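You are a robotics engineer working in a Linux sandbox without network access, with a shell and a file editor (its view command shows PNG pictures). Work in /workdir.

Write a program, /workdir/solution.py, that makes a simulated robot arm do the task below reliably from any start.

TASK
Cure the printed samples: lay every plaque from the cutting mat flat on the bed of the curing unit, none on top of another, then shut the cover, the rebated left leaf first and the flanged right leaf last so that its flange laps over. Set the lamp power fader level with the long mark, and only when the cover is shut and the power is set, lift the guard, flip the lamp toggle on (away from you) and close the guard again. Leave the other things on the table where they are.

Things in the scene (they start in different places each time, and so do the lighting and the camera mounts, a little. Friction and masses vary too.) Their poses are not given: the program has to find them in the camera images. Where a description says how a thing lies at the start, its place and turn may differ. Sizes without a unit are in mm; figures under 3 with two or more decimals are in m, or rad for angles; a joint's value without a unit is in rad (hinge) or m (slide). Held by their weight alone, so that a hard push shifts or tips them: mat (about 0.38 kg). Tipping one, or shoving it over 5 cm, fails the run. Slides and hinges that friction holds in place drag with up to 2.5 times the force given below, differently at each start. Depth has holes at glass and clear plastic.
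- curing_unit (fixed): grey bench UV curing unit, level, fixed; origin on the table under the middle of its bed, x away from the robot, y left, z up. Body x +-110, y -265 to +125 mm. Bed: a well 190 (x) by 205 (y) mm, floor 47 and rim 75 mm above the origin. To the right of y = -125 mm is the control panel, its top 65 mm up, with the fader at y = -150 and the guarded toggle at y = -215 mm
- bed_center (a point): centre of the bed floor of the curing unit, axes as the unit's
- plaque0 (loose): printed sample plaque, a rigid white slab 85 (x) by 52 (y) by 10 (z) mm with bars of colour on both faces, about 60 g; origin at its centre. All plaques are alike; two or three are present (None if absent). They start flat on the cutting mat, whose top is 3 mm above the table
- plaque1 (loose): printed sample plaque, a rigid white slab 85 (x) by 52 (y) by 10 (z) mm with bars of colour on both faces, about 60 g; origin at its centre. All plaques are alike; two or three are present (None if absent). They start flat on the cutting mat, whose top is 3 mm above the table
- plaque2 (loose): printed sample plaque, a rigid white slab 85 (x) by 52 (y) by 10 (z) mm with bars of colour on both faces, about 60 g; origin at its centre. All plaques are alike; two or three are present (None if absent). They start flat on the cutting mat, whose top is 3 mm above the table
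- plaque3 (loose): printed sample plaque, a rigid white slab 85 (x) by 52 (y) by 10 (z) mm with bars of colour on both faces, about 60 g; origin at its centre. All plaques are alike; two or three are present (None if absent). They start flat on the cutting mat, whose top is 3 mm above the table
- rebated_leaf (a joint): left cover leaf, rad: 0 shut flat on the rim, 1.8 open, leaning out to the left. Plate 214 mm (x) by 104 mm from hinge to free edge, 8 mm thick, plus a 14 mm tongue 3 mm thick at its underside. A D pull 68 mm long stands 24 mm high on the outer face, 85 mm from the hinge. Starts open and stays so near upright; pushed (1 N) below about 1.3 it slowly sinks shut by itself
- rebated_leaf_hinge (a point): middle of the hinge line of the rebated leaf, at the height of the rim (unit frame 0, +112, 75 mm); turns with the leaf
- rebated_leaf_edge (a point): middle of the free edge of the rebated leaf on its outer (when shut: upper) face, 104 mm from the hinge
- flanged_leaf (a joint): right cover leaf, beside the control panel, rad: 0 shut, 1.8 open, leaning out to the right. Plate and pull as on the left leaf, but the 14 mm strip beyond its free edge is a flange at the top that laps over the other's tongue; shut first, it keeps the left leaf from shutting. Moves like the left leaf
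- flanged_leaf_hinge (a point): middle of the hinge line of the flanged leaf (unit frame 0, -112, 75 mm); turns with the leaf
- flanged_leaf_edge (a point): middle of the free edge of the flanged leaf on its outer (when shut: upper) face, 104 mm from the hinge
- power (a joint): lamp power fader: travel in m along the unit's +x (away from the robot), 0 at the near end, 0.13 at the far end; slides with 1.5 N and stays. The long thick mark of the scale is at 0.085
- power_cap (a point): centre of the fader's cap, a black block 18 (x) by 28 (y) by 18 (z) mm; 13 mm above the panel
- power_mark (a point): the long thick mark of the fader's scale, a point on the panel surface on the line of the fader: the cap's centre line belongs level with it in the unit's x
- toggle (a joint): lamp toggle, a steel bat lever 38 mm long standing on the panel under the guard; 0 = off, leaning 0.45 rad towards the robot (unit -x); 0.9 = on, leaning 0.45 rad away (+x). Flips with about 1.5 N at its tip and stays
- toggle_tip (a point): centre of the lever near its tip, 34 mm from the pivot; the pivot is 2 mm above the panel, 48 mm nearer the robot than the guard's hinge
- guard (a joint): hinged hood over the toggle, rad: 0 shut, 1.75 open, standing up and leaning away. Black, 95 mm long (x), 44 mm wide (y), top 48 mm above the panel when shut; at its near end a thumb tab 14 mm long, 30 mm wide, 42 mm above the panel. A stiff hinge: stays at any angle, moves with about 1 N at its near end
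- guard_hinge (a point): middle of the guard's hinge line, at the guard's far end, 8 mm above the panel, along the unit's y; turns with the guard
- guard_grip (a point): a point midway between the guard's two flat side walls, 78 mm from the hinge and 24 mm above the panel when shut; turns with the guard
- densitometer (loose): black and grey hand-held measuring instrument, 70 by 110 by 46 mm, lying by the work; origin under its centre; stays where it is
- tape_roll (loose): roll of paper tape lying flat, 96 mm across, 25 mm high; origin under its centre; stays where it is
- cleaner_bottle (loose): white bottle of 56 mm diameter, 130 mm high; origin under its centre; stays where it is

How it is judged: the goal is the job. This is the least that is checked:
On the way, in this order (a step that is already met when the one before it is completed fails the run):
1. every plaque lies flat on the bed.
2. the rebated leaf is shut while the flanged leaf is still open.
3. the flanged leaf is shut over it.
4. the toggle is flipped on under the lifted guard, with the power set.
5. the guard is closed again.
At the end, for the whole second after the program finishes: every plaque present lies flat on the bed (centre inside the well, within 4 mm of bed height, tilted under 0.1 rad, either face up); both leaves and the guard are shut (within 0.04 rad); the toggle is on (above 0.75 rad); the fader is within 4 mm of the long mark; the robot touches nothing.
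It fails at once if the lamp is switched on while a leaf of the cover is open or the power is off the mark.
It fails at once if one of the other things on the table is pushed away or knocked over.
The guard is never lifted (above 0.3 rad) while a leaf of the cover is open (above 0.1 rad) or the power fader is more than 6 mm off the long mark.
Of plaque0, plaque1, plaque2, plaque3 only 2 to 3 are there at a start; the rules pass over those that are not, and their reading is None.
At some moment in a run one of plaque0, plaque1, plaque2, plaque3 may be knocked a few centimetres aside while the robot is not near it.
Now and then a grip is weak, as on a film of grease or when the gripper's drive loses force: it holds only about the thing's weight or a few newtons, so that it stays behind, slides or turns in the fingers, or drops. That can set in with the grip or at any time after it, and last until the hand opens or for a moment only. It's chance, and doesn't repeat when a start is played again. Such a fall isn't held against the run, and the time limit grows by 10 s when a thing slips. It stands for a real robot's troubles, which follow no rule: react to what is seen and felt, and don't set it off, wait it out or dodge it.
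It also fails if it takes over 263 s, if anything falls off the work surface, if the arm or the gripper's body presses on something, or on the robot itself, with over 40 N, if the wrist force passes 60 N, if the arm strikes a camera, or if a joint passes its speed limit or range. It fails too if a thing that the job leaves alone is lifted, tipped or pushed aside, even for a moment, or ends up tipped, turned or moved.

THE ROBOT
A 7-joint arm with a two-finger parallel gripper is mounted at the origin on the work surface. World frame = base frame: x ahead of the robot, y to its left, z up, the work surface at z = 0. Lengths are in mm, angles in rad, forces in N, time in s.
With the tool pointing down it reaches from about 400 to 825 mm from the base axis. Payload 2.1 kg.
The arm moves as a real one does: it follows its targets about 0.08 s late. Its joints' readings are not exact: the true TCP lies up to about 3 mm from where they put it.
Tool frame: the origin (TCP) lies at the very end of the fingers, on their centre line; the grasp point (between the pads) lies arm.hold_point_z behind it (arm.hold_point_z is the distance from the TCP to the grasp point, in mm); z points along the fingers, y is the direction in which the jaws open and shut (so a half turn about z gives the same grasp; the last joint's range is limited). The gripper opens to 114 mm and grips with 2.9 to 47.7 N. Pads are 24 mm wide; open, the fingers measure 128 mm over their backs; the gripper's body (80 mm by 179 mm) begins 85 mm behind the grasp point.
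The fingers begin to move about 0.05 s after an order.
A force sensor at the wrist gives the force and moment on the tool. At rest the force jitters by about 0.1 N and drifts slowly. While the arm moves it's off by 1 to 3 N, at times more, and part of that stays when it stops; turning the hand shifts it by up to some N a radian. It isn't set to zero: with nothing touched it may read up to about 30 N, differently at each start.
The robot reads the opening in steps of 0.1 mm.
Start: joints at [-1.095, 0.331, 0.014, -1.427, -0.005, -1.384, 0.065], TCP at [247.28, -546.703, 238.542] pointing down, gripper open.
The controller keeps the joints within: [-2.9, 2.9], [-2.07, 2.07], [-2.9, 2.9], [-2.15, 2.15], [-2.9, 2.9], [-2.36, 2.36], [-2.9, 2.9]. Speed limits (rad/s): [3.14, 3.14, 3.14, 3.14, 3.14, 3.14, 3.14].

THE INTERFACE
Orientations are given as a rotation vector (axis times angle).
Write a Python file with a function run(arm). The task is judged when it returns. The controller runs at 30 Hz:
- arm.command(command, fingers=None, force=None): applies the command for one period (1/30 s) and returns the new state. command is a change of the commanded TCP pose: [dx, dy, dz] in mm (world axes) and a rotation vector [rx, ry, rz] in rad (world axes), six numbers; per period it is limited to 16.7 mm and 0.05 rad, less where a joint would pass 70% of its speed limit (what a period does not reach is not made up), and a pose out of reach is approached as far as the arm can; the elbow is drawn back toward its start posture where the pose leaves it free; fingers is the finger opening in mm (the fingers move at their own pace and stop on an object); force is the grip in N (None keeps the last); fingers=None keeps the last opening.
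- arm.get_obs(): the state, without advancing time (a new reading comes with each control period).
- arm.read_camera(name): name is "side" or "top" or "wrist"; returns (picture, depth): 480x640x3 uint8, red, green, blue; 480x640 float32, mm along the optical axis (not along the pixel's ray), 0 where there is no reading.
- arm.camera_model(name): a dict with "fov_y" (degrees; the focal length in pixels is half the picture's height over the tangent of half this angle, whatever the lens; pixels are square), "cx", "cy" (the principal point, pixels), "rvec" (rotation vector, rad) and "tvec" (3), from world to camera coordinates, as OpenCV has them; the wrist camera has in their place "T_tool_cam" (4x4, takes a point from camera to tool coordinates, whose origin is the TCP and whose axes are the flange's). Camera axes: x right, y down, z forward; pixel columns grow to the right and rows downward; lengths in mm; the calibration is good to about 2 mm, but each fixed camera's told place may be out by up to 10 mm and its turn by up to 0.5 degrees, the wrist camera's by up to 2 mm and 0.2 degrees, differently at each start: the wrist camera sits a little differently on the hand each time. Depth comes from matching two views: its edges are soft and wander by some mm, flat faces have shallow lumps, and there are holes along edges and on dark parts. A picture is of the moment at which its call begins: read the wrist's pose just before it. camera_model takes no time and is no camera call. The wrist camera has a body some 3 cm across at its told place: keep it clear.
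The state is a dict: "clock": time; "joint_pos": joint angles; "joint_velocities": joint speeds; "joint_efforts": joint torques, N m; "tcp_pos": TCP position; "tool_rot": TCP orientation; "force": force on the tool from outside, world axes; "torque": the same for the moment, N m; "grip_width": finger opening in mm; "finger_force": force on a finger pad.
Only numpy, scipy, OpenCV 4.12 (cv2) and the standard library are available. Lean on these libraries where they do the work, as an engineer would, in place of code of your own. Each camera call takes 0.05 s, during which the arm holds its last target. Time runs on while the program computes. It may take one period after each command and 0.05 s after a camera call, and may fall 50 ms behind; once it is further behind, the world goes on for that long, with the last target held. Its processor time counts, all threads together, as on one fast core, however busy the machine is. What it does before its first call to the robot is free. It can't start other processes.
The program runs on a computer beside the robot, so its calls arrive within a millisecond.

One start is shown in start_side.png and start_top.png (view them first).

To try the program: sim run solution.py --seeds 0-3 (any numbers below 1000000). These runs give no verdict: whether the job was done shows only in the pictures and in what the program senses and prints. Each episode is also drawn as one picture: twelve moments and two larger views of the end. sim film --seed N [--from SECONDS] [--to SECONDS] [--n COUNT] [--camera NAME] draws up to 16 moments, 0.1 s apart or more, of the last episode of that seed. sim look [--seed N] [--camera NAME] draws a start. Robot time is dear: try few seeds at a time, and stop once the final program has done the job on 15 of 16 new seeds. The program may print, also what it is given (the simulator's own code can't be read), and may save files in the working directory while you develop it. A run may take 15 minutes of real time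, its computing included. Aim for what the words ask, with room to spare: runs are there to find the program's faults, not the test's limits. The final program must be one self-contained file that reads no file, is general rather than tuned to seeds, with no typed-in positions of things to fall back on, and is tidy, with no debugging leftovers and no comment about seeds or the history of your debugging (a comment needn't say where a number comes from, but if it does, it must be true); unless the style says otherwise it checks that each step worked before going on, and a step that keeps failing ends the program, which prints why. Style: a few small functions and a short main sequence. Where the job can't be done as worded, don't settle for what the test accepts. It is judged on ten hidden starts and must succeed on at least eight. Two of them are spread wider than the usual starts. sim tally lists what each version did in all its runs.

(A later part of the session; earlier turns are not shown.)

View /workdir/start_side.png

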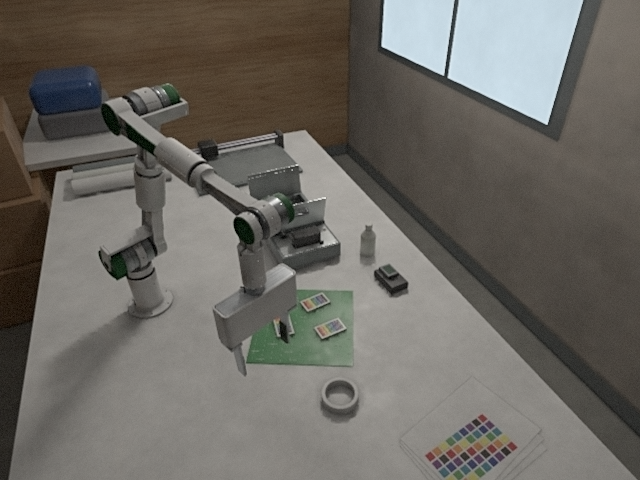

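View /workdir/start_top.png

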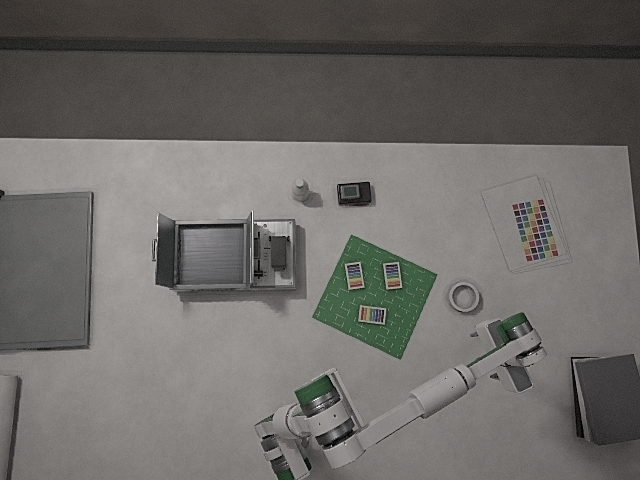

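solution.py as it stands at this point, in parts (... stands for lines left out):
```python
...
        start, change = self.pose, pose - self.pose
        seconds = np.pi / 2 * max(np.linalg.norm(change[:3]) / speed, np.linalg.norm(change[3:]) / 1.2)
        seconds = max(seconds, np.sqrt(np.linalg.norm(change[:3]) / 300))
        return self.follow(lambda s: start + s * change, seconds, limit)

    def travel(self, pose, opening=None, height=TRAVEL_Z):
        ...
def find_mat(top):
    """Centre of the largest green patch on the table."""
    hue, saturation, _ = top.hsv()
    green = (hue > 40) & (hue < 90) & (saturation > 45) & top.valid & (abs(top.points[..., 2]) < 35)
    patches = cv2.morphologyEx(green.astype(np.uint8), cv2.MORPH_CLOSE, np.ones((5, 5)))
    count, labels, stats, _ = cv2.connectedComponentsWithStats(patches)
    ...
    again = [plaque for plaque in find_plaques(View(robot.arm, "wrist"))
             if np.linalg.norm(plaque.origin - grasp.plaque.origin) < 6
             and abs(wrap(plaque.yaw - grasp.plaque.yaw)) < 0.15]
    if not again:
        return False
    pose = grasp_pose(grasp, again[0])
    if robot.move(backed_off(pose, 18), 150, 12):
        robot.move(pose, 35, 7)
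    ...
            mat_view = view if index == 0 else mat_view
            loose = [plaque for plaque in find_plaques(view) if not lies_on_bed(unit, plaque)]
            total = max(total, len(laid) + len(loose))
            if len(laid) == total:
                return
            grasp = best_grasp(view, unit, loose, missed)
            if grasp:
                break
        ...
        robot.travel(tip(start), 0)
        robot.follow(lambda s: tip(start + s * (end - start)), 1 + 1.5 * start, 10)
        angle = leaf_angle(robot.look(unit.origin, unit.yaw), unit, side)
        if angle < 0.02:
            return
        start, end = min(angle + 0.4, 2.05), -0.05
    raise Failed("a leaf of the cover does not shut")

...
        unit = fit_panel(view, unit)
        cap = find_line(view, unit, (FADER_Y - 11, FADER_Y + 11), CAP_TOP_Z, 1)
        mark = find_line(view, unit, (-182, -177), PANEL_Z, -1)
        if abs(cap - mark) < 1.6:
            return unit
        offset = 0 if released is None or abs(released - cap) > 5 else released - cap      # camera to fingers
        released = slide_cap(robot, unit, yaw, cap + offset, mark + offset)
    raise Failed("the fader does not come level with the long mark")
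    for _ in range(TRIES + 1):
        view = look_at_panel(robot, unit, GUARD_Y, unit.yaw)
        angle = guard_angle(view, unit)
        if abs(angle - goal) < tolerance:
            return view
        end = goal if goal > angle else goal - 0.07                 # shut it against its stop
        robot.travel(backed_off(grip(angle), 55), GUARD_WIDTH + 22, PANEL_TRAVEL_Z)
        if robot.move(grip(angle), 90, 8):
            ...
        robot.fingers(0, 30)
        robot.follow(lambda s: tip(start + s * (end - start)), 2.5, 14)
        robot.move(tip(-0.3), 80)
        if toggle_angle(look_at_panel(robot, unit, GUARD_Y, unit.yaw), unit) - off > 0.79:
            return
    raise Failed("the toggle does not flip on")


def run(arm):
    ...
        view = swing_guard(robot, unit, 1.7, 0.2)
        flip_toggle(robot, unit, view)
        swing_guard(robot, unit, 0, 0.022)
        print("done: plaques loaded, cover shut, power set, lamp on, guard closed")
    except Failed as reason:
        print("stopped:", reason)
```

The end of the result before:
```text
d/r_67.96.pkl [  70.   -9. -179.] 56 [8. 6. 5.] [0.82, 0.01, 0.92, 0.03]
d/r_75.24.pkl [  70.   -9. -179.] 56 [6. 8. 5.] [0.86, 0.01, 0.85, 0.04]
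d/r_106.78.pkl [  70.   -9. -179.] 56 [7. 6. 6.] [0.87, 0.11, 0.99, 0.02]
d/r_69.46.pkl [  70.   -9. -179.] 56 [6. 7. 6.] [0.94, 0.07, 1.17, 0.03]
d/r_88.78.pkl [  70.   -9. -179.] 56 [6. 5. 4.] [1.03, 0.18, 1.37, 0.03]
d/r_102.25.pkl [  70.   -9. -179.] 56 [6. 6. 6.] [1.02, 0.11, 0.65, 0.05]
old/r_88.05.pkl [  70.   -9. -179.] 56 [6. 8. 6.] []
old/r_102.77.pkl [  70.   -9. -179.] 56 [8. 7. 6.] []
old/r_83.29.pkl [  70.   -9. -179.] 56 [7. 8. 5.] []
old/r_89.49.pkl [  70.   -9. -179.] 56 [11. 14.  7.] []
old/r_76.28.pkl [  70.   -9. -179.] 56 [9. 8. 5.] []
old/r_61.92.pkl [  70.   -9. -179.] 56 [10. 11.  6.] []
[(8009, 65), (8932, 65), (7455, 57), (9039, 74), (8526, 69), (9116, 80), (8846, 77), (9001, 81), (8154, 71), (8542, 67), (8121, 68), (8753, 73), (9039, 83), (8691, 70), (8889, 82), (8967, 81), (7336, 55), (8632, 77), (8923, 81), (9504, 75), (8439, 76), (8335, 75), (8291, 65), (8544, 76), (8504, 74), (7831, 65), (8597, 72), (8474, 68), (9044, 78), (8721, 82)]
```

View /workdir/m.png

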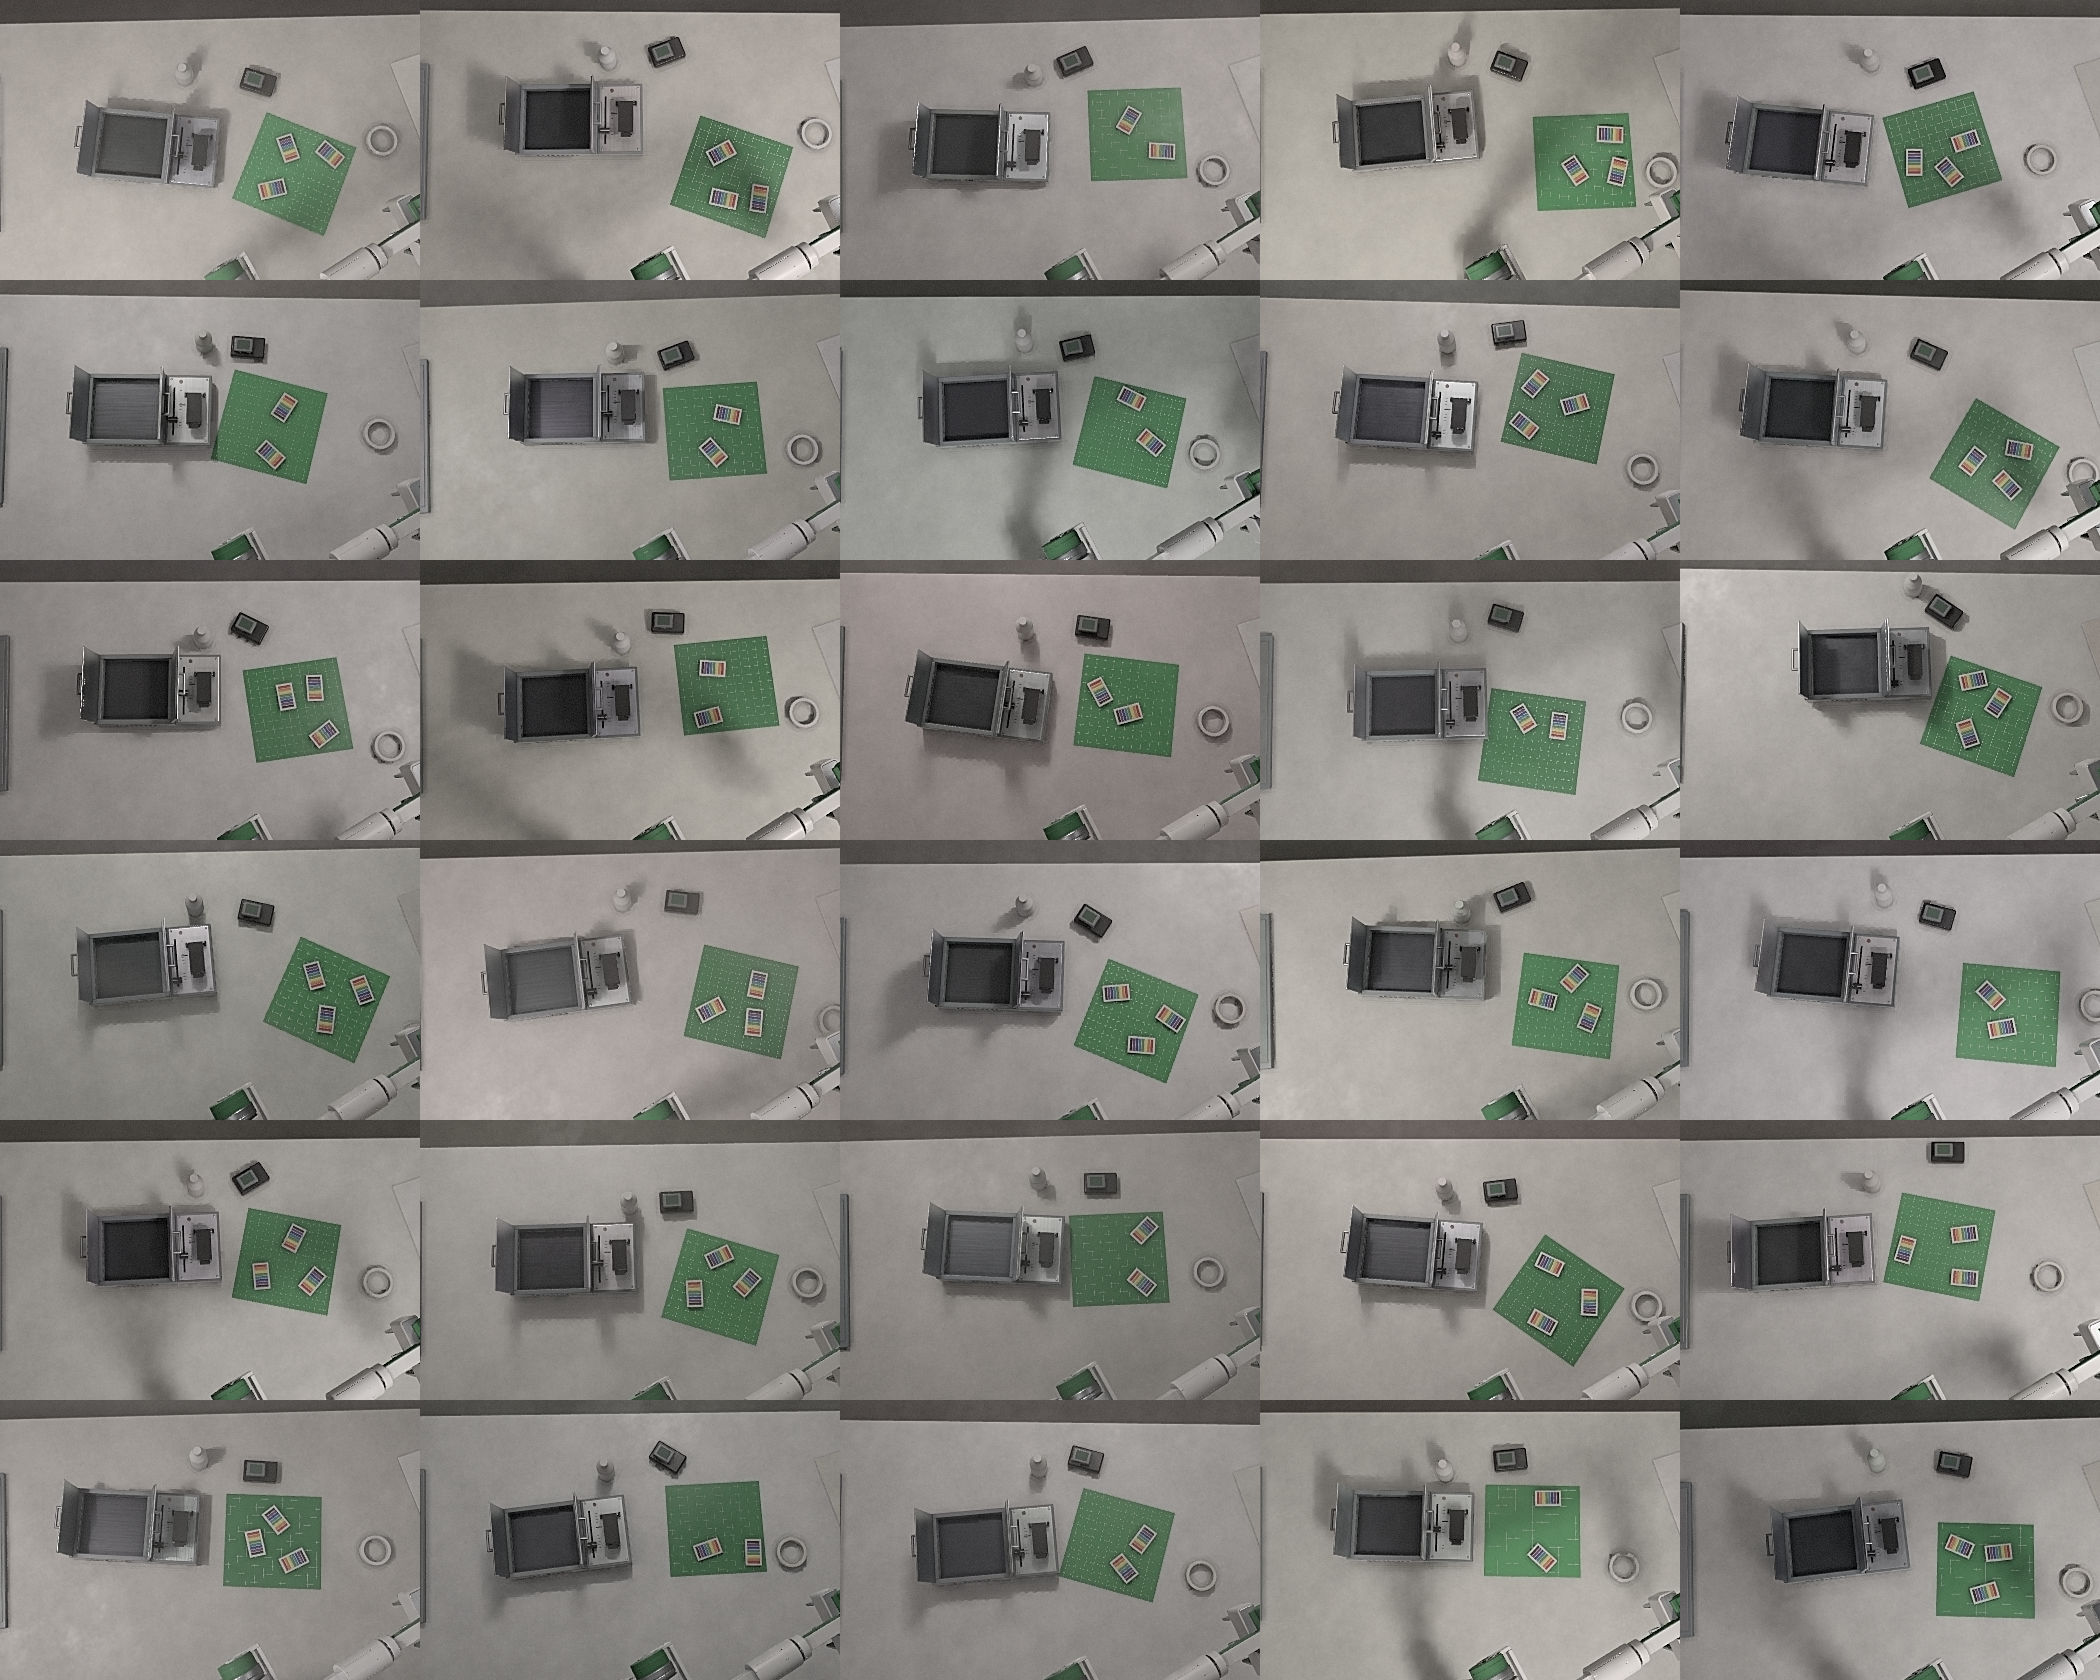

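```bash
cd /workdir; cat > p7.py <<'E'
exec(open('ed.py').read())
rep("(saturation > 45)","(saturation > 36)")
rep("unit) - off > 0.79:\n            return","unit) - off\n        if swing > 0.75:\n            print(f\"toggle swung by {swing:.2f} rad\")\n            return")
rep("        if toggle_angle(look_at_panel","        swing = toggle_angle(look_at_panel")
rep('''        return self.follow(lambda s: start + s * change, seconds, limit)''','''        drift = 6 * np.linalg.norm(change[3:])              # turning the hand shifts the force reading
        return self.follow(lambda s: start + s * change, seconds, limit + drift)''')
rep("    if not again:\n","    if not again:\n        print(\"a plaque is no longer where it was seen\")\n")
rep("            if len(laid) == total:\n","            if len(laid) == total:\n                print(f\"{total} plaques lie flat on the bed\")\n")
rep("        if angle < 0.02:\n","        if angle < 0.02:\n            print(f\"{'left' if side == LEFT else 'right'} leaf at {angle:.3f} rad\")\n")
rep("        if abs(cap - mark) < 1.6:\n","        if abs(cap - mark) < 1.6:\n            print(f\"fader {cap - mark:+.1f} mm from the long mark\")\n")
rep("        if abs(angle - goal) < tolerance:\n","        if abs(angle - goal) < tolerance:\n            print(f\"guard at {angle:.3f} rad\")\n")
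rep('print("done: plaques loaded, cover shut, power set, lamp on, guard closed")','print("done")')
open('solution.py','w').write(s)
E
python3 p7.py; cat solution.py; awk 'length>120' solution.py
```

```bash
cd /workdir; sim run solution.py --seeds 102,112,114,116,118,108
```

```text
"""Load the UV curing unit, shut its cover, set the power and switch the lamp on.

Lengths are in mm. A hand pose is the 6-vector (x, y, z, yaw, lean_x, lean_y):
the tool points down, turned by yaw, then leaned by a world rotation vector.
"""
from collections import deque, namedtuple
from itertools import product

import cv2
import numpy as np
from scipy.optimize import least_squares
from scipy.spatial.transform import Rotation

RATE = 30
TRAVEL_Z = 240                      # fingertips clear the open leaves
SEARCH_Z = 340                      # the wrist camera takes in the whole mat
PANEL_TRAVEL_Z = 200                # fingertips clear the open guard
FULL_OPEN, PAD_HALF = 114, 12
TRIES, LOADING_ROUNDS, FEWEST_PLAQUES = 4, 10, 2
MAT_Z = 3
SHOULDER, HAND_LENGTH, WRIST_REACH = np.array([0, 0, 214]), 340, (405, 900)      # the arm, for reach checks

# The unit, in its own frame.
WELL = np.array([95, 102.5])        # half sizes
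FLOOR_Z, RIM_Z, PANEL_Z = 47, 75, 65
LEAF_HINGE_Y, LEAF_THICK = 112, 8
LEFT, RIGHT = 1, -1
FADER_Y, CAP_TOP_Z = -150, 87
GUARD_Y, GUARD_HINGE = -215, np.array([45, 73])         # hinge as (x, z)
GUARD_LENGTH, GUARD_TOP, GUARD_WIDTH = 95, 40, 44       # length and top from the hinge
TOGGLE_PIVOT, TOGGLE_RADIUS = np.array([-3, 67]), 33    # pivot as (x, z); to the tip's centre
SLOT = np.array([42, 49])           # places on the bed, mirrored into its four corners

# A plaque, in its own frame: origin on its upper face, red bar towards +x.
PLAQUE, PLAQUE_THICK = np.array([85, 52]), 10
BAR_PITCH, BAR_SIZE = 9.25, (7.2, 39)
BAR_GREYS = (66, 85, 80, 104, 109, 156, 130, 94)        # black to red, on a white of 170
GRIP_DEPTH = 7.5                    # fingertips below the upper face
RELEASE_PLAY = 11                   # how much wider than the plaque the fingers open to let go

# turn: quarter turns from the plaque's length; shift: along the pads; pitch: about the jaws' axis;
# aligned: the share of the plaque's tilt that the hand follows.
Grasp = namedtuple("Grasp", "plaque turn shift pitch aligned opening score", defaults=(0, 0))


class Failed(Exception):
    """A step could not be done."""


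# ---------------------------------------------------------------- geometry

class Frame:
    """A rigid placement in the world."""

    def __init__(self, origin, axes):
        self.origin, self.axes = np.array(origin, float), axes

    @classmethod
    def level(cls, origin, yaw):
        return cls(origin, Rotation.from_euler("z", yaw).as_matrix())

    @property
    def yaw(self):
        return np.arctan2(self.axes[1, 0], self.axes[0, 0])

    @property
    def tilt(self):
        return np.arccos(np.clip(self.axes[2, 2], -1, 1))

    def world(self, points):
        return np.asarray(points, float) @ self.axes.T + self.origin

    def local(self, points):
        return (points - self.origin) @ self.axes


def wrap(angle):
    return (angle + np.pi) % (2 * np.pi) - np.pi


def hand(point, yaw, lean=(0, 0)):
    """Hand pose, with the yaw counted so that the last joint does not wind up."""
    bearing = np.arctan2(point[1], point[0])
    return np.r_[point, bearing + wrap(yaw - bearing), lean]


def rotation(pose):
    return Rotation.from_rotvec([pose[4], pose[5], 0]) * Rotation.from_euler("ZX", [pose[3], np.pi])


def raised(pose, height):
    return pose + (0, 0, height, 0, 0, 0)


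def backed_off(pose, distance):
    return np.r_[pose[:3] - distance * rotation(pose).apply([0, 0, 1]), pose[3:]]


def reachable(pose):
    """Whether the wrist lies within the elbow's range and the last joint well within its own."""
    distance = np.linalg.norm(backed_off(pose, HAND_LENGTH)[:3] - SHOULDER)
    return WRIST_REACH[0] < distance < WRIST_REACH[1] and abs(pose[3] - np.arctan2(pose[1], pose[0])) < 2.3


def unit_vector(vector):
    return vector / max(np.linalg.norm(vector), 1e-9)


def grid(*axes):
    return np.stack(np.meshgrid(*axes, indexing="ij"), -1)


# ---------------------------------------------------------------- cameras

class View:
    """One picture with its depth, as points in the world."""

    def __init__(self, arm, name):
        state, model = arm.get_obs(), arm.camera_model(name)
        self.image, depth = arm.read_camera(name)
        self.grey = cv2.cvtColor(self.image, cv2.COLOR_RGB2GRAY).astype(np.float32)
        self.focal = 240 / np.tan(np.radians(model["fov_y"]) / 2)
        self.centre = np.array([model["cx"], model["cy"]])
        rays = (grid(np.arange(480), np.arange(640))[..., ::-1] - self.centre) / self.focal
        points = np.dstack([rays * depth[..., None], depth])
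        self.valid = depth > 0
        if name == "wrist":
            tool = Frame(state["tcp_pos"], Rotation.from_rotvec(state["tool_rot"]).as_matrix())
            mount = np.asarray(model["T_tool_cam"])
            self.camera = Frame(tool.world(mount[:3, 3]), tool.axes @ mount[:3, :3])
            own = self.valid & (points @ mount[2, :3] + mount[2, 3] < 8)
            smooth = cv2.medianBlur(depth, 3)
            step = cv2.morphologyEx(smooth, cv2.MORPH_GRADIENT, np.ones((3, 3)))
            # Drop the hand itself and the points smeared across jumps in depth.
            self.valid &= (cv2.dilate(own.astype(np.uint8), np.ones((11, 11))) == 0) & (step < 14)
        else:
            axes = Rotation.from_rotvec(model["rvec"]).as_matrix().T
            self.camera = Frame(-axes @ model["tvec"], axes)
        self.points = self.camera.world(points)
        self.cloud = self.points[self.valid]

    def sample(self, image, points):
        """Values of an image at a grid of world points."""
        seen = self.camera.local(points)
        pixels = seen[..., :2] / seen[..., 2:] * self.focal + self.centre
        return cv2.remap(image, pixels.astype(np.float32), None, cv2.INTER_LINEAR)

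    def hsv(self):
        return cv2.split(cv2.cvtColor(cv2.GaussianBlur(self.image, (3, 3), 0), cv2.COLOR_RGB2HSV))


# ---------------------------------------------------------------- motion

class Robot:
    """Smooth, force-guarded moves between hand poses."""

    def __init__(self, arm):
        self.arm = arm
        self.wait(1.2)                                      # the arm takes up its own weight
        axes = Rotation.from_rotvec(self.state["tool_rot"]).as_matrix()
        self.pose = hand(self.state["tcp_pos"], Frame((0, 0, 0), axes).yaw)

    def wait(self, seconds):
        for _ in range(round(seconds * RATE)):
            self.state = self.arm.command(np.zeros(6))

    def step(self, pose):
        turn = rotation(pose) * rotation(self.pose).inv()
        self.state = self.arm.command(np.r_[pose[:3] - self.pose[:3], turn.as_rotvec()])
        self.pose = pose

    def settle(self):
        """Come to rest in free space, making up what the controller left out on the way."""
        self.wait(0.35)
        for _ in range(6):
            offset = self.pose[:3] - self.state["tcp_pos"]
            turn = (rotation(self.pose) * Rotation.from_rotvec(self.state["tool_rot"]).inv()).as_rotvec()
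            if np.linalg.norm(offset) < 3.5 and np.linalg.norm(turn) < 0.015:
                return
            self.arm.command(np.r_[offset, turn])
            self.wait(0.5)
        raise Failed("the arm cannot reach a pose")

    def follow(self, path, seconds, limit=25, holding=None):
        """Trace path(0..1). False if stopped by a force above limit or by losing the thing held."""
        rest = self.state["force"]
        recent = deque([self.pose], maxlen=3)               # the arm lags its targets
        for s in (1 - np.cos(np.linspace(0, np.pi, int(seconds * RATE) + 2)[1:])) / 2:
            self.step(path(s))
            recent.append(self.pose)
            if np.linalg.norm(self.state["force"] - rest) > limit or (holding and not self.holds(holding)):
                self.step(recent[0])
                return False
        return True

    def move(self, pose, speed=450, limit=25):
        """Straight move at a given peak speed; False if something was in the way."""
        start, change = self.pose, pose - self.pose
        seconds = np.pi / 2 * max(np.linalg.norm(change[:3]) / speed, np.linalg.norm(change[3:]) / 1.2)
        seconds = max(seconds, np.sqrt(np.linalg.norm(change[:3]) / 300))
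        drift = 6 * np.linalg.norm(change[3:])              # turning the hand shifts the force reading
        return self.follow(lambda s: start + s * change, seconds, limit + drift)

    def travel(self, pose, opening=None, height=TRAVEL_Z):
        """Up, across at a safe height while the fingers take their opening, and down to pose."""
        above, over = (np.r_[p[:2], max(p[2], height), p[3:]] for p in (self.pose, pose))
        for corner in (above, over, pose):
            moves = not np.allclose(corner, self.pose)
            if moves and not self.move(corner):
                raise Failed("the arm met something on its way")
            if corner is above:
                self.state = self.arm.command(np.zeros(6), fingers=opening)
            elif moves:
                self.settle()

    def fingers(self, opening, force=None):
        """Open or close, and wait until the fingers stand still."""
        widths = deque(maxlen=7)
        for _ in range(3 * RATE):
            self.state = self.arm.command(np.zeros(6), fingers=opening, force=force)
            widths.append(self.state["grip_width"])
            if len(widths) == widths.maxlen and np.ptp(widths) < 0.3:
                break

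    def holds(self, width):
        return abs(self.state["grip_width"] - width) < 5

    def look(self, point, yaw, height=TRAVEL_Z):
        """Wrist view with point in the part of the picture that the fingers leave free."""
        spot = point[:2] - 40 * np.array([np.cos(yaw), np.sin(yaw)])
        self.travel(hand(np.r_[spot, height], yaw), FULL_OPEN, min(height, TRAVEL_Z))
        self.fingers(FULL_OPEN)
        return View(self.arm, "wrist")


# ---------------------------------------------------------------- finding things

def find_mat(top):
    """Centre of the largest green patch on the table."""
    hue, saturation, _ = top.hsv()
    green = (hue > 40) & (hue < 90) & (saturation > 36) & top.valid & (abs(top.points[..., 2]) < 35)
    patches = cv2.morphologyEx(green.astype(np.uint8), cv2.MORPH_CLOSE, np.ones((5, 5)))
    count, labels, stats, _ = cv2.connectedComponentsWithStats(patches)
    if count < 2:
        raise Failed("the cutting mat is not in view")
    points = top.points[green & (labels == 1 + np.argmax(stats[1:, cv2.CC_STAT_AREA]))]
    return np.r_[cv2.minAreaRect(points[:, :2].astype(np.float32))[0], 0]


def find_unit(top):
    """Rough frame of the unit: its footprint matched against what stands on the table."""
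    cell, corner, shape = 5, np.array([100, -800]), (180, 320)
    index = np.floor((top.cloud[:, :2] - corner) / cell).astype(int)
    inside = np.all((index >= 0) & (index < shape), axis=1)
    standing = np.zeros(shape, np.float32)
    standing[tuple(index[inside].T)] = np.where(abs(top.cloud[inside, 2] - 120) < 92, 1, -1)
    span = np.arange(-56, 57) * cell
    matches = []
    for yaw in np.arange(-0.8, 0.8, 0.025):
        x, y, _ = Frame.level((0, 0, 0), yaw).local(grid(span, span, [0])[:, :, 0]).transpose(2, 0, 1)
        body = (abs(x) < 110) & (abs(y) < 195)
        margin = (abs(x) < 140) & (y > -225) & (y < 195)
        fit = cv2.filter2D(standing, -1, (2 * body - margin).astype(np.float32), borderType=cv2.BORDER_CONSTANT)
        _, score, _, place = cv2.minMaxLoc(fit)
        matches.append((score, yaw, place[::-1]))
    _, yaw, place = max(matches)
    middle = Frame.level(np.r_[corner + (np.array(place) + 0.5) * cell, 0], yaw)
    return Frame.level(middle.world([0, 70, 0]), yaw)


def fit_well(view, unit):
    """Exact frame of the unit, from the floor and the walls of its empty well."""
    x, y, z = unit.local(view.cloud).T
    floor = np.median(z[(abs(x) < 60) & (abs(y) < 60)])
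    near = (abs(x) < WELL[0] + 30) & (abs(y) < WELL[1] + 30)
    bed = view.cloud[near & (abs(z - floor) < 3)]
    walls = view.cloud[near & (abs(z - floor - 14) < 8)]
    if abs(floor - FLOOR_Z) > 8 or len(walls) < 200:
        raise Failed("the well of the curing unit was not found")

    def misfit(guess):
        frame = Frame.level(np.r_[guess[:2], 0], guess[2])
        return np.max(abs(frame.local(walls)[:, :2]) - WELL, axis=1)

    start = np.r_[np.median(bed[:, :2], axis=0), unit.yaw]
    fit = least_squares(misfit, start, loss="cauchy", f_scale=2, x_scale=(1, 1, 0.01))
    if np.median(abs(fit.fun)) > 3:
        raise Failed("the well of the curing unit does not have the expected shape")
    return Frame.level(np.r_[fit.x[:2], unit.origin[2] + floor - FLOOR_Z], fit.x[2])


def face_frame(points, origin, along):
    """Frame on the plane through points, z up, as near as may be to origin and along."""
    middle = points.mean(axis=0)
    normal = np.linalg.eigh(np.cov(points.T))[1][:, 0]
    normal *= np.sign(normal[2])
    across = unit_vector(np.cross(normal, along))
    origin = origin - normal * ((origin - middle) @ normal)
    return Frame(origin, np.column_stack([np.cross(across, normal), across, normal]))


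def without_shadows(patch):
    return patch / (cv2.GaussianBlur(patch, (0, 0), 10) + 5)


def match_bars(view, frame):
    """Align a guessed plaque frame with the printed bars; returns (correlation, frame)."""
    face = grid(np.arange(-40, 40.1, 0.5), np.arange(-24, 24.1, 0.5), [0])[:, :, 0]
    bar = np.clip(np.floor(face[..., 0] / BAR_PITCH), -4, 3).astype(int)
    inked = (abs(face[..., 0] - (bar + 0.5) * BAR_PITCH) < BAR_SIZE[0] / 2) & (abs(face[..., 1]) < BAR_SIZE[1] / 2)
    template = without_shadows(np.where(inked, np.take(BAR_GREYS, bar + 4), 170).astype(np.float32))
    score = 0
    for _ in range(2):
        rows, columns = (view.sample(index.astype(np.float32), frame.world(face[10:-10:4, 10:-10:4])).astype(int)
                         for index in np.indices(view.grey.shape))
        points = view.points[rows, columns][view.valid[rows, columns]]
        if len(points) < 200:
            return 0, frame
        frame = face_frame(points, frame.origin, frame.axes[:, 0])
        patch = without_shadows(view.sample(view.grey, frame.world(face)))
        try:
            score, warp = cv2.findTransformECC(
                template, patch, np.eye(2, 3, dtype=np.float32), cv2.MOTION_EUCLIDEAN,
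                (cv2.TERM_CRITERIA_COUNT | cv2.TERM_CRITERIA_EPS, 20, 1e-3), None, 7)
        except cv2.error:
            return 0, frame
        middle = (np.array(template.shape[::-1]) - 1) / 2
        shift = (warp @ np.r_[middle, 1] - middle)[::-1] * 0.5
        turn = Rotation.from_euler("z", np.arcsin(warp[0, 1])).as_matrix()
        frame = Frame(frame.world(np.r_[shift, 0]), frame.axes @ turn)
    return score, frame


def find_plaques(view):
    """Frames of the plaques in view, each grown from its red and orange bars."""
    hue, saturation, value = view.hsv()
    warm = ((hue > 167) | (hue < 19)) & (saturation > 55) & (value > 35)
< truncated lines 338-421 >
...olumn_stack([sheet[:, 0], side * (LEAF_HINGE_Y + 0.08 * sheet[:, 1]), RIM_Z + sheet[:, 1]])
              for side in (LEFT, RIGHT)]
    points = np.vstack([view.cloud[::3], unit.world(np.vstack(leaves))])
    return points[np.linalg.norm(points[:, :2] - around[:2], axis=1) < 160 + 2 * points[:, 2]]


def clearance(points, pose, opening, load=None):
    """Sideways room for the hand, and a load of given half sizes, coming in along its axis."""
    seen = Frame(pose[:3], rotation(pose).as_matrix()).local(points)
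    x, y, z = seen[seen[:, 2] < -2.5].T
    gaps = [np.maximum(abs(x) - PAD_HALF, abs(y) - opening / 2 - 9),                          # fingers
            np.maximum(np.maximum(abs(x) - 40, abs(y) - 90) - 4, z + 92),               # body
            np.maximum(np.maximum(abs(x - 70), abs(y + 10)) - 22, z + 158),             # camera
            np.maximum(np.hypot(x, y) - 120, z + 240)]                                  # wrist
    if load is not None:
        gaps.append(np.maximum(abs(x) - load[0], abs(y) - load[1]))
    return np.sort(np.r_[np.min(gaps, axis=0), [99] * 5])[4]        # a few points may be noise


def grasp_pose(grasp, plaque):
    """Hand pose of a grasp on a plaque that lies at the given frame."""
    up = unit_vector(grasp.aligned * plaque.axes[:, 2] + (0, 0, 1 - grasp.aligned))
    along = plaque.axes @ [np.cos(grasp.turn * np.pi / 2), np.sin(grasp.turn * np.pi / 2), 0]
    ahead = unit_vector(along - up * (along @ up))
    cos, sin = np.cos(grasp.pitch), np.sin(grasp.pitch)
    point = plaque.world([0, 0, -GRIP_DEPTH]) + (grasp.shift - PAD_HALF * sin) * along + PAD_HALF * abs(sin) * up
    up, ahead = cos * up + sin * ahead, cos * ahead - sin * up
    lean = unit_vector(np.cross([0, 0, 1], up)) * np.arccos(min(up[2], 1))
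    ahead = Rotation.from_rotvec(-lean).apply(ahead)
    return hand(point, np.arctan2(ahead[1], ahead[0]), lean[:2])


def grasp_width(grasp):
    return PLAQUE[0] if grasp.turn % 2 else PLAQUE[1]


def plan_grasp(view, unit, plaque, missed):
    """The best grasp that has room, if possible upright across the plaque's middle; else None."""
    points = obstacles(view, unit, plaque.origin)
    local = plaque.local(points)
    points = points[np.any(abs(local + (0, 0, 4)) > np.r_[PLAQUE / 2 + 4, 9], axis=1) & (local[:, 2] > -25)]
    pitches = (0, 0.3, -0.3, 0.55, -0.55, 0.8, -0.8)
    alignments = (0,) if plaque.tilt < 0.1 else (1, 0.5, 0)
    best = None
    for pitch, turn, shift, aligned, play in product(pitches, range(4), (0, -14, 14), alignments, (20, 11)):
        grasp = Grasp(plaque, turn, shift, pitch, aligned)
        pose, opening = grasp_pose(grasp, plaque), grasp_width(grasp) + play
        cost = (6 * (turn % 2) + abs(shift) / 7 + (20 - play) / 5 + 20 * abs(pitch) + 10 * (1 - aligned) * plaque.tilt
                + 0.3 * abs(pose[3] - loading_yaw(unit))
                + 2 * sum(np.all(abs(pose - old) < (6, 6, 6, 0.2, 0.1, 0.1)) for old in missed))
        if (best and 8 - cost <= best.score) or not reachable(pose) or np.linalg.norm(pose[4:]) > 0.9:
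            continue
        room = min(clearance(points, pose, opening), 8)
        if room > 1 and (best is None or room - cost > best.score):
            best = grasp._replace(opening=opening, score=room - cost)
    return best


def loading_yaw(unit):
    """Jaws along the unit's x, so that the hand fits between the open leaves."""
    return unit.yaw + np.pi / 2


def place_on_bed(view, unit):
    """A free place on the bed as a level frame, near a corner if possible; None if there is no room."""
    points = obstacles(view, unit, unit.origin)
    points = points[unit.local(points)[:, 2] > FLOOR_Z + 4]
    places = []
    for spot in product((-1.17, -1, -0.5, 0, 0.5, 1, 1.17), (-1.12, -1, 1, 1.12)):
        x, y = SLOT * spot
        place = Frame.level(unit.world([x, y, FLOOR_Z + PLAQUE_THICK]), loading_yaw(unit))
        pose = hand(place.world([0, 0, -GRIP_DEPTH]), place.yaw)
        room = clearance(points, pose, PLAQUE[1] + RELEASE_PLAY, PLAQUE / 2)
        if room > 2 and reachable(pose):
            places.append((min(room, 7) - np.abs(np.abs([x, y]) - SLOT).sum() / 8 - y / 200, place))
    return max(places, key=lambda place: place[0])[1] if places else None


def place_on_mat(view, unit, mat, grasp):
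    """The clearest place near the middle of the mat, as a level frame."""
    points = obstacles(view, unit, mat)
    points = points[points[:, 2] > MAT_Z + 5]

    def room(place):
        pose = placing_pose(grasp, place)
        return min(clearance(points, pose, PLAQUE[0], PLAQUE[[0, 0]] / 2), 20) if reachable(pose) else -99

    return max((Frame.level(mat + (x, y, MAT_Z + PLAQUE_THICK), yaw)
                for yaw, x, y in product((0, 1.5, -1.5), (0, 40, 80, -40), (0, -40, 40, -80))), key=room)


def placing_pose(grasp, place):
    """Hand pose that sets the held plaque down at place, the pads along the place's x."""
    return grasp_pose(grasp._replace(turn=0), place)


def pick(robot, grasp):
    """Take a closer look, grip and lift; False if the plaque has moved or did not come along."""
    pose = grasp_pose(grasp, grasp.plaque)
    robot.travel(backed_off(pose, 150), grasp.opening)
    if not robot.move(backed_off(pose, 80), 200, 12):
        return False
    robot.settle()
    again = [plaque for plaque in find_plaques(View(robot.arm, "wrist"))
             if np.linalg.norm(plaque.origin - grasp.plaque.origin) < 6
             and abs(wrap(plaque.yaw - grasp.plaque.yaw)) < 0.15]
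    if not again:
        print("a plaque is no longer where it was seen")
        return False
    pose = grasp_pose(grasp, again[0])
    if robot.move(backed_off(pose, 18), 150, 12):
        robot.move(pose, 35, 7)
    if np.linalg.norm(robot.pose[:3] - pose[:3]) < 4:
        robot.fingers(0, 30)
    robot.move(backed_off(robot.pose, 60), 150)
    if not robot.holds(grasp_width(grasp)):
        print("a plaque stayed behind")
        robot.fingers(grasp.opening)
        return False
    return True


def lower(robot, grasp, place):
    """Carry the held plaque to place; False if it is still held but touched down too high."""
    pose = placing_pose(grasp, place)
    robot.travel(raised(pose, TRAVEL_Z - pose[2]))
    if robot.holds(grasp_width(grasp)) and robot.move(raised(pose, 22), 250, 10):
        robot.move(raised(pose, -1), 30, 5)
    if not robot.holds(grasp_width(grasp)):
        print("a plaque slipped out on the way")
        return True
    return robot.pose[2] - pose[2] < 5


def release(robot, grasp):
    if robot.holds(grasp_width(grasp)):
        robot.fingers(grasp_width(grasp) + RELEASE_PLAY)
    robot.move(backed_off(robot.pose, 40), 120)


def lies_on_bed(unit, plaque):
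    x, y, z = unit.local(plaque.origin)
    return abs(x) < WELL[0] and abs(y) < WELL[1] and abs(z - FLOOR_Z - PLAQUE_THICK) < 2.5 and plaque.tilt < 0.06


def best_grasp(view, unit, plaques, missed):
    grasps = [plan_grasp(view, unit, plaque, missed) for plaque in plaques]
    return max(filter(None, grasps), key=lambda grasp: grasp.score, default=None)


def search(robot, unit, mat, round_number):
    """Views of the mat, then of the unit's surroundings. The fingers hide another part each round."""
    turns = (0, 1.5) if round_number % 2 == 0 else (1.5, 0)
    around = [(unit.world([x, y, 0]), 0) for x, y in ((0, -210), (-200, -80), (170, -80), (0, 230))]
    for place, turn in [(mat, turn) for turn in turns] + around:
        yield robot.look(place, np.arctan2(place[1], place[0]) + turn, SEARCH_Z)


def move_one(robot, unit, grasp, place, mat_view, mat):
    """Take a plaque to place on the bed or, if it cannot be laid there, to the mat; False if not picked."""
    if not pick(robot, grasp):
        return False
    fits = place is not None and grasp_width(grasp) == PLAQUE[1] and grasp.pitch == 0
    if not (fits and lower(robot, grasp, place)):
        print("setting a plaque down on the mat to take it again")
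        lower(robot, grasp, place_on_mat(mat_view, unit, mat, grasp))
    release(robot, grasp)
    return True


def load_bed(robot, unit, mat):
    """Move plaques until as many lie flat on the bed as were ever seen, and the mat is bare."""
    total, mat_view, missed = FEWEST_PLAQUES, None, []
    for round_number in range(LOADING_ROUNDS):
        bed = robot.look(unit.origin, loading_yaw(unit))
        seen = find_plaques(bed)
        laid = [plaque for plaque in seen if lies_on_bed(unit, plaque)]
        astray = [plaque for plaque in seen if plaque not in laid]
        place = place_on_bed(bed, unit)
        if place is None and not astray and len(laid) < total:      # a laid one is in the way of the next
            astray = laid
        grasp = best_grasp(bed, unit, astray, missed) if mat_view else None
        for index, view in enumerate([] if grasp else search(robot, unit, mat, round_number)):
            mat_view = view if index == 0 else mat_view
            loose = [plaque for plaque in find_plaques(view) if not lies_on_bed(unit, plaque)]
            total = max(total, len(laid) + len(loose))
            if len(laid) == total:
                print(f"{total} plaques lie flat on the bed")
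                return
            grasp = best_grasp(view, unit, loose, missed)
            if grasp:
                break
        if not grasp:
            raise Failed(f"{total - len(laid)} of {total} plaques cannot be found or cannot be gripped")
        if not move_one(robot, unit, grasp, place, mat_view, mat):
            missed.append(grasp_pose(grasp, grasp.plaque))
    raise Failed("the plaques could not all be laid on the bed")


# ---------------------------------------------------------------- cover and controls

def shut_leaf(robot, unit, side):
    """Push a leaf down with the closed fingertips, on its outer face beside the pull."""
    def tip(angle):
        inward = 85 * np.cos(angle) - (LEAF_THICK + 10) * np.sin(angle)
        up = 85 * np.sin(angle) + (LEAF_THICK + 2) * np.cos(angle)
        return hand(unit.world([-65, side * (LEAF_HINGE_Y - inward), RIM_Z + up]), unit.yaw)

    start, end = 2.05, 0.05
    for _ in range(TRIES):
        robot.travel(tip(start), 0)
        robot.follow(lambda s: tip(start + s * (end - start)), 1 + 1.5 * start, 10)
        angle = leaf_angle(robot.look(unit.origin, unit.yaw), unit, side)
        if angle < 0.02:
            print(f"{'left' if side == LEFT else 'right'} leaf at {angle:.3f} rad")
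            return
        start, end = min(angle + 0.4, 2.05), -0.05
    raise Failed("a leaf of the cover does not shut")


def look_at_panel(robot, unit, y, yaw):
    return robot.look(unit.world([10, y, 0]), yaw, PANEL_TRAVEL_Z)


def slide_cap(robot, unit, yaw, start, goal):
    """Grip the cap and take the fingers to unit x = goal; returns the x at which they let go."""
    def at(x):
        return hand(unit.world([x, FADER_Y, PANEL_Z + 9]), yaw)

    def measured():
        return unit.local(robot.state["tcp_pos"])[0]

    robot.travel(backed_off(at(start), 35), 40, 140)
    if not robot.move(at(start), 70, 8):
        return None
    robot.wait(0.3)
    robot.fingers(0, 8)
    way = np.sign(goal - measured())
    near = goal - 5 * way if abs(goal - start) > 5 else start
    if robot.move(at(near), 50, 20):
        for x in near + way * np.arange(0, 16, 0.15):       # the wrist gives: stop on the measured place
            if way * (goal - measured()) < 0.4:
                break
            robot.step(at(x))
    end = measured()
    robot.step(at(end))
    robot.fingers(40)
    return end


def set_power(robot, unit):
    """Slide the cap until its line is level with the long mark; returns the trimmed unit frame."""
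    yaw, released = unit.yaw + np.pi / 2, None
    for _ in range(TRIES + 2):
        view = look_at_panel(robot, unit, -175, yaw)
        unit = fit_panel(view, unit)
        cap = find_line(view, unit, (FADER_Y - 11, FADER_Y + 11), CAP_TOP_Z, 1)
        mark = find_line(view, unit, (-182, -177), PANEL_Z, -1)
        if abs(cap - mark) < 1.6:
            print(f"fader {cap - mark:+.1f} mm from the long mark")
            return unit
        offset = 0 if released is None or abs(released - cap) > 5 else released - cap      # camera to fingers
        released = slide_cap(robot, unit, yaw, cap + offset, mark + offset)
    raise Failed("the fader does not come level with the long mark")


def swing_guard(robot, unit, goal, tolerance):
    """Pinch the guard's side walls lightly and lead it round its hinge; returns the last view."""
    def grip(angle):
        x = GUARD_HINGE[0] - 78 * np.cos(angle) + 18 * np.sin(angle)
        z = GUARD_HINGE[1] + 78 * np.sin(angle) + 18 * np.cos(angle)
        return hand(unit.world([x, GUARD_Y, z - robot.arm.hold_point_z]), unit.yaw)

    for _ in range(TRIES + 1):
        view = look_at_panel(robot, unit, GUARD_Y, unit.yaw)
        angle = guard_angle(view, unit)
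        if abs(angle - goal) < tolerance:
            print(f"guard at {angle:.3f} rad")
            return view
        end = goal if goal > angle else goal - 0.07                 # shut it against its stop
        robot.travel(backed_off(grip(angle), 55), GUARD_WIDTH + 22, PANEL_TRAVEL_Z)
        if robot.move(grip(angle), 90, 8):
            robot.wait(0.3)
            robot.fingers(0, 9)
            robot.follow(lambda s: grip(angle + s * (end - angle)), 1 + 1.7 * abs(end - angle), 20, GUARD_WIDTH)
            robot.fingers(GUARD_WIDTH + 22)
    raise Failed("the guard does not follow the hand")


def flip_toggle(robot, unit, view):
    """Push the lever away with the edge of the closed fingers, following the arc of its tip."""
    def tip(lean):
        x, z = TOGGLE_PIVOT + TOGGLE_RADIUS * np.array([np.sin(lean), np.cos(lean)]) - (17, 9)
        return hand(unit.world([x, GUARD_Y, z]), unit.yaw)

    off = toggle_angle(view, unit)
    for attempt in range(TRIES):
        start, end = -0.75, 0.36 + 0.07 * attempt
        robot.travel(tip(start), 0, PANEL_TRAVEL_Z)
        robot.fingers(0, 30)
        robot.follow(lambda s: tip(start + s * (end - start)), 2.5, 14)
        robot.move(tip(-0.3), 80)
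        swing = toggle_angle(look_at_panel(robot, unit, GUARD_Y, unit.yaw), unit) - off
        if swing > 0.75:
            print(f"toggle swung by {swing:.2f} rad")
            return
    raise Failed("the toggle does not flip on")


def run(arm):
    robot = Robot(arm)
    try:
        top = View(arm, "top")
        mat, unit = find_mat(top), find_unit(top)
        unit = fit_well(robot.look(unit.origin, loading_yaw(unit)), unit)
        load_bed(robot, unit, mat)
        shut_leaf(robot, unit, LEFT)
        shut_leaf(robot, unit, RIGHT)
        unit = set_power(robot, unit)
        view = swing_guard(robot, unit, 1.7, 0.2)
        flip_toggle(robot, unit, view)
        swing_guard(robot, unit, 0, 0.022)
        print("done")
    except Failed as reason:
        print("stopped:", reason)
```

```text
seed 102: ran (108.17 s, 0.46 s of it while the program computed)
  peaks (forces smoothed over 0.04 s; joint_speed as a share of its limit): {'wrist_N': 14.4, 'joint_speed': 0.48}
  printed:
    2 plaques lie flat on the bed
    left leaf at -0.011 rad
    right leaf at -0.008 rad
    fader -1.5 mm from the long mark
    guard at 1.705 rad
    toggle swung by 0.82 rad
    guard at 0.000 rad
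    done
seed 112: ran (119.57 s, 0.53 s of it while the program computed)
  peaks (forces smoothed over 0.04 s; joint_speed as a share of its limit): {'wrist_N': 11.26, 'joint_speed': 0.52}
  printed:
    a plaque stayed behind
    2 plaques lie flat on the bed
    left leaf at -0.014 rad
    right leaf at -0.012 rad
    fader +0.0 mm from the long mark
    guard at 1.610 rad
    toggle swung by 0.82 rad
    guard at 0.010 rad
    done
seed 114: ran (138.82 s, 0.83 s of it while the program computed)
  peaks (forces smoothed over 0.04 s; joint_speed as a share of its limit): {'wrist_N': 10.26, 'joint_speed': 0.45}
  printed:
    a plaque stayed behind
    3 plaques lie flat on the bed
    left leaf at -0.013 rad
    right leaf at -0.012 rad
    fader -0.8 mm from the long mark
    guard at 1.705 rad
    toggle swung by 0.88 rad
    guard at 0.000 rad
    done
seed 116: ran (177.05 s, 0.77 s of it while the program computed)
  peaks (forces smoothed over 0.04 s; joint_speed as a share of its limit): {'wrist_N': 7.47, 'joint_speed': 0.48}
  printed:
    a plaque stayed behind
    setting a plaque down on the mat to take it again
    3 plaques lie flat on the bed
    left leaf at -0.011 rad
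    right leaf at -0.009 rad
    fader -0.2 mm from the long mark
    guard at 1.630 rad
    toggle swung by 0.87 rad
    guard at 0.020 rad
    done
seed 118: ran (153.42 s, 0.52 s of it while the program computed)
  peaks (forces smoothed over 0.04 s; joint_speed as a share of its limit): {'wrist_N': 9.67, 'joint_speed': 0.48}
  printed:
    a plaque stayed behind
    a plaque stayed behind
    3 plaques lie flat on the bed
    left leaf at -0.013 rad
    right leaf at -0.011 rad
    fader -1.5 mm from the long mark
    guard at 1.685 rad
    toggle swung by 0.88 rad
    guard at 0.000 rad
    done
seed 108: ran (126.57 s, 0.67 s of it while the program computed)
  peaks (forces smoothed over 0.04 s; joint_speed as a share of its limit): {'wrist_N': 11.28, 'joint_speed': 0.48}
  printed:
    3 plaques lie flat on the bed
    left leaf at -0.010 rad
    right leaf at -0.008 rad
    fader -1.2 mm from the long mark
    guard at 1.705 rad
    toggle swung by 0.85 rad
    guard at 0.000 rad
    done
seed 102 drawn, picture: /workdir/pics/film_30_102.png
seed 108 drawn, picture: /workdir/pics/film_30_108.png
seed 112 drawn, picture: /workdir/pics/film_30_112.png
seed 114 drawn, picture: /workdir/pics/film_30_114.png
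seed 116 drawn, picture: /workdir/pics/film_30_116.png
seed 118 drawn, picture: /workdir/pics/film_30_118.png
6 run
```

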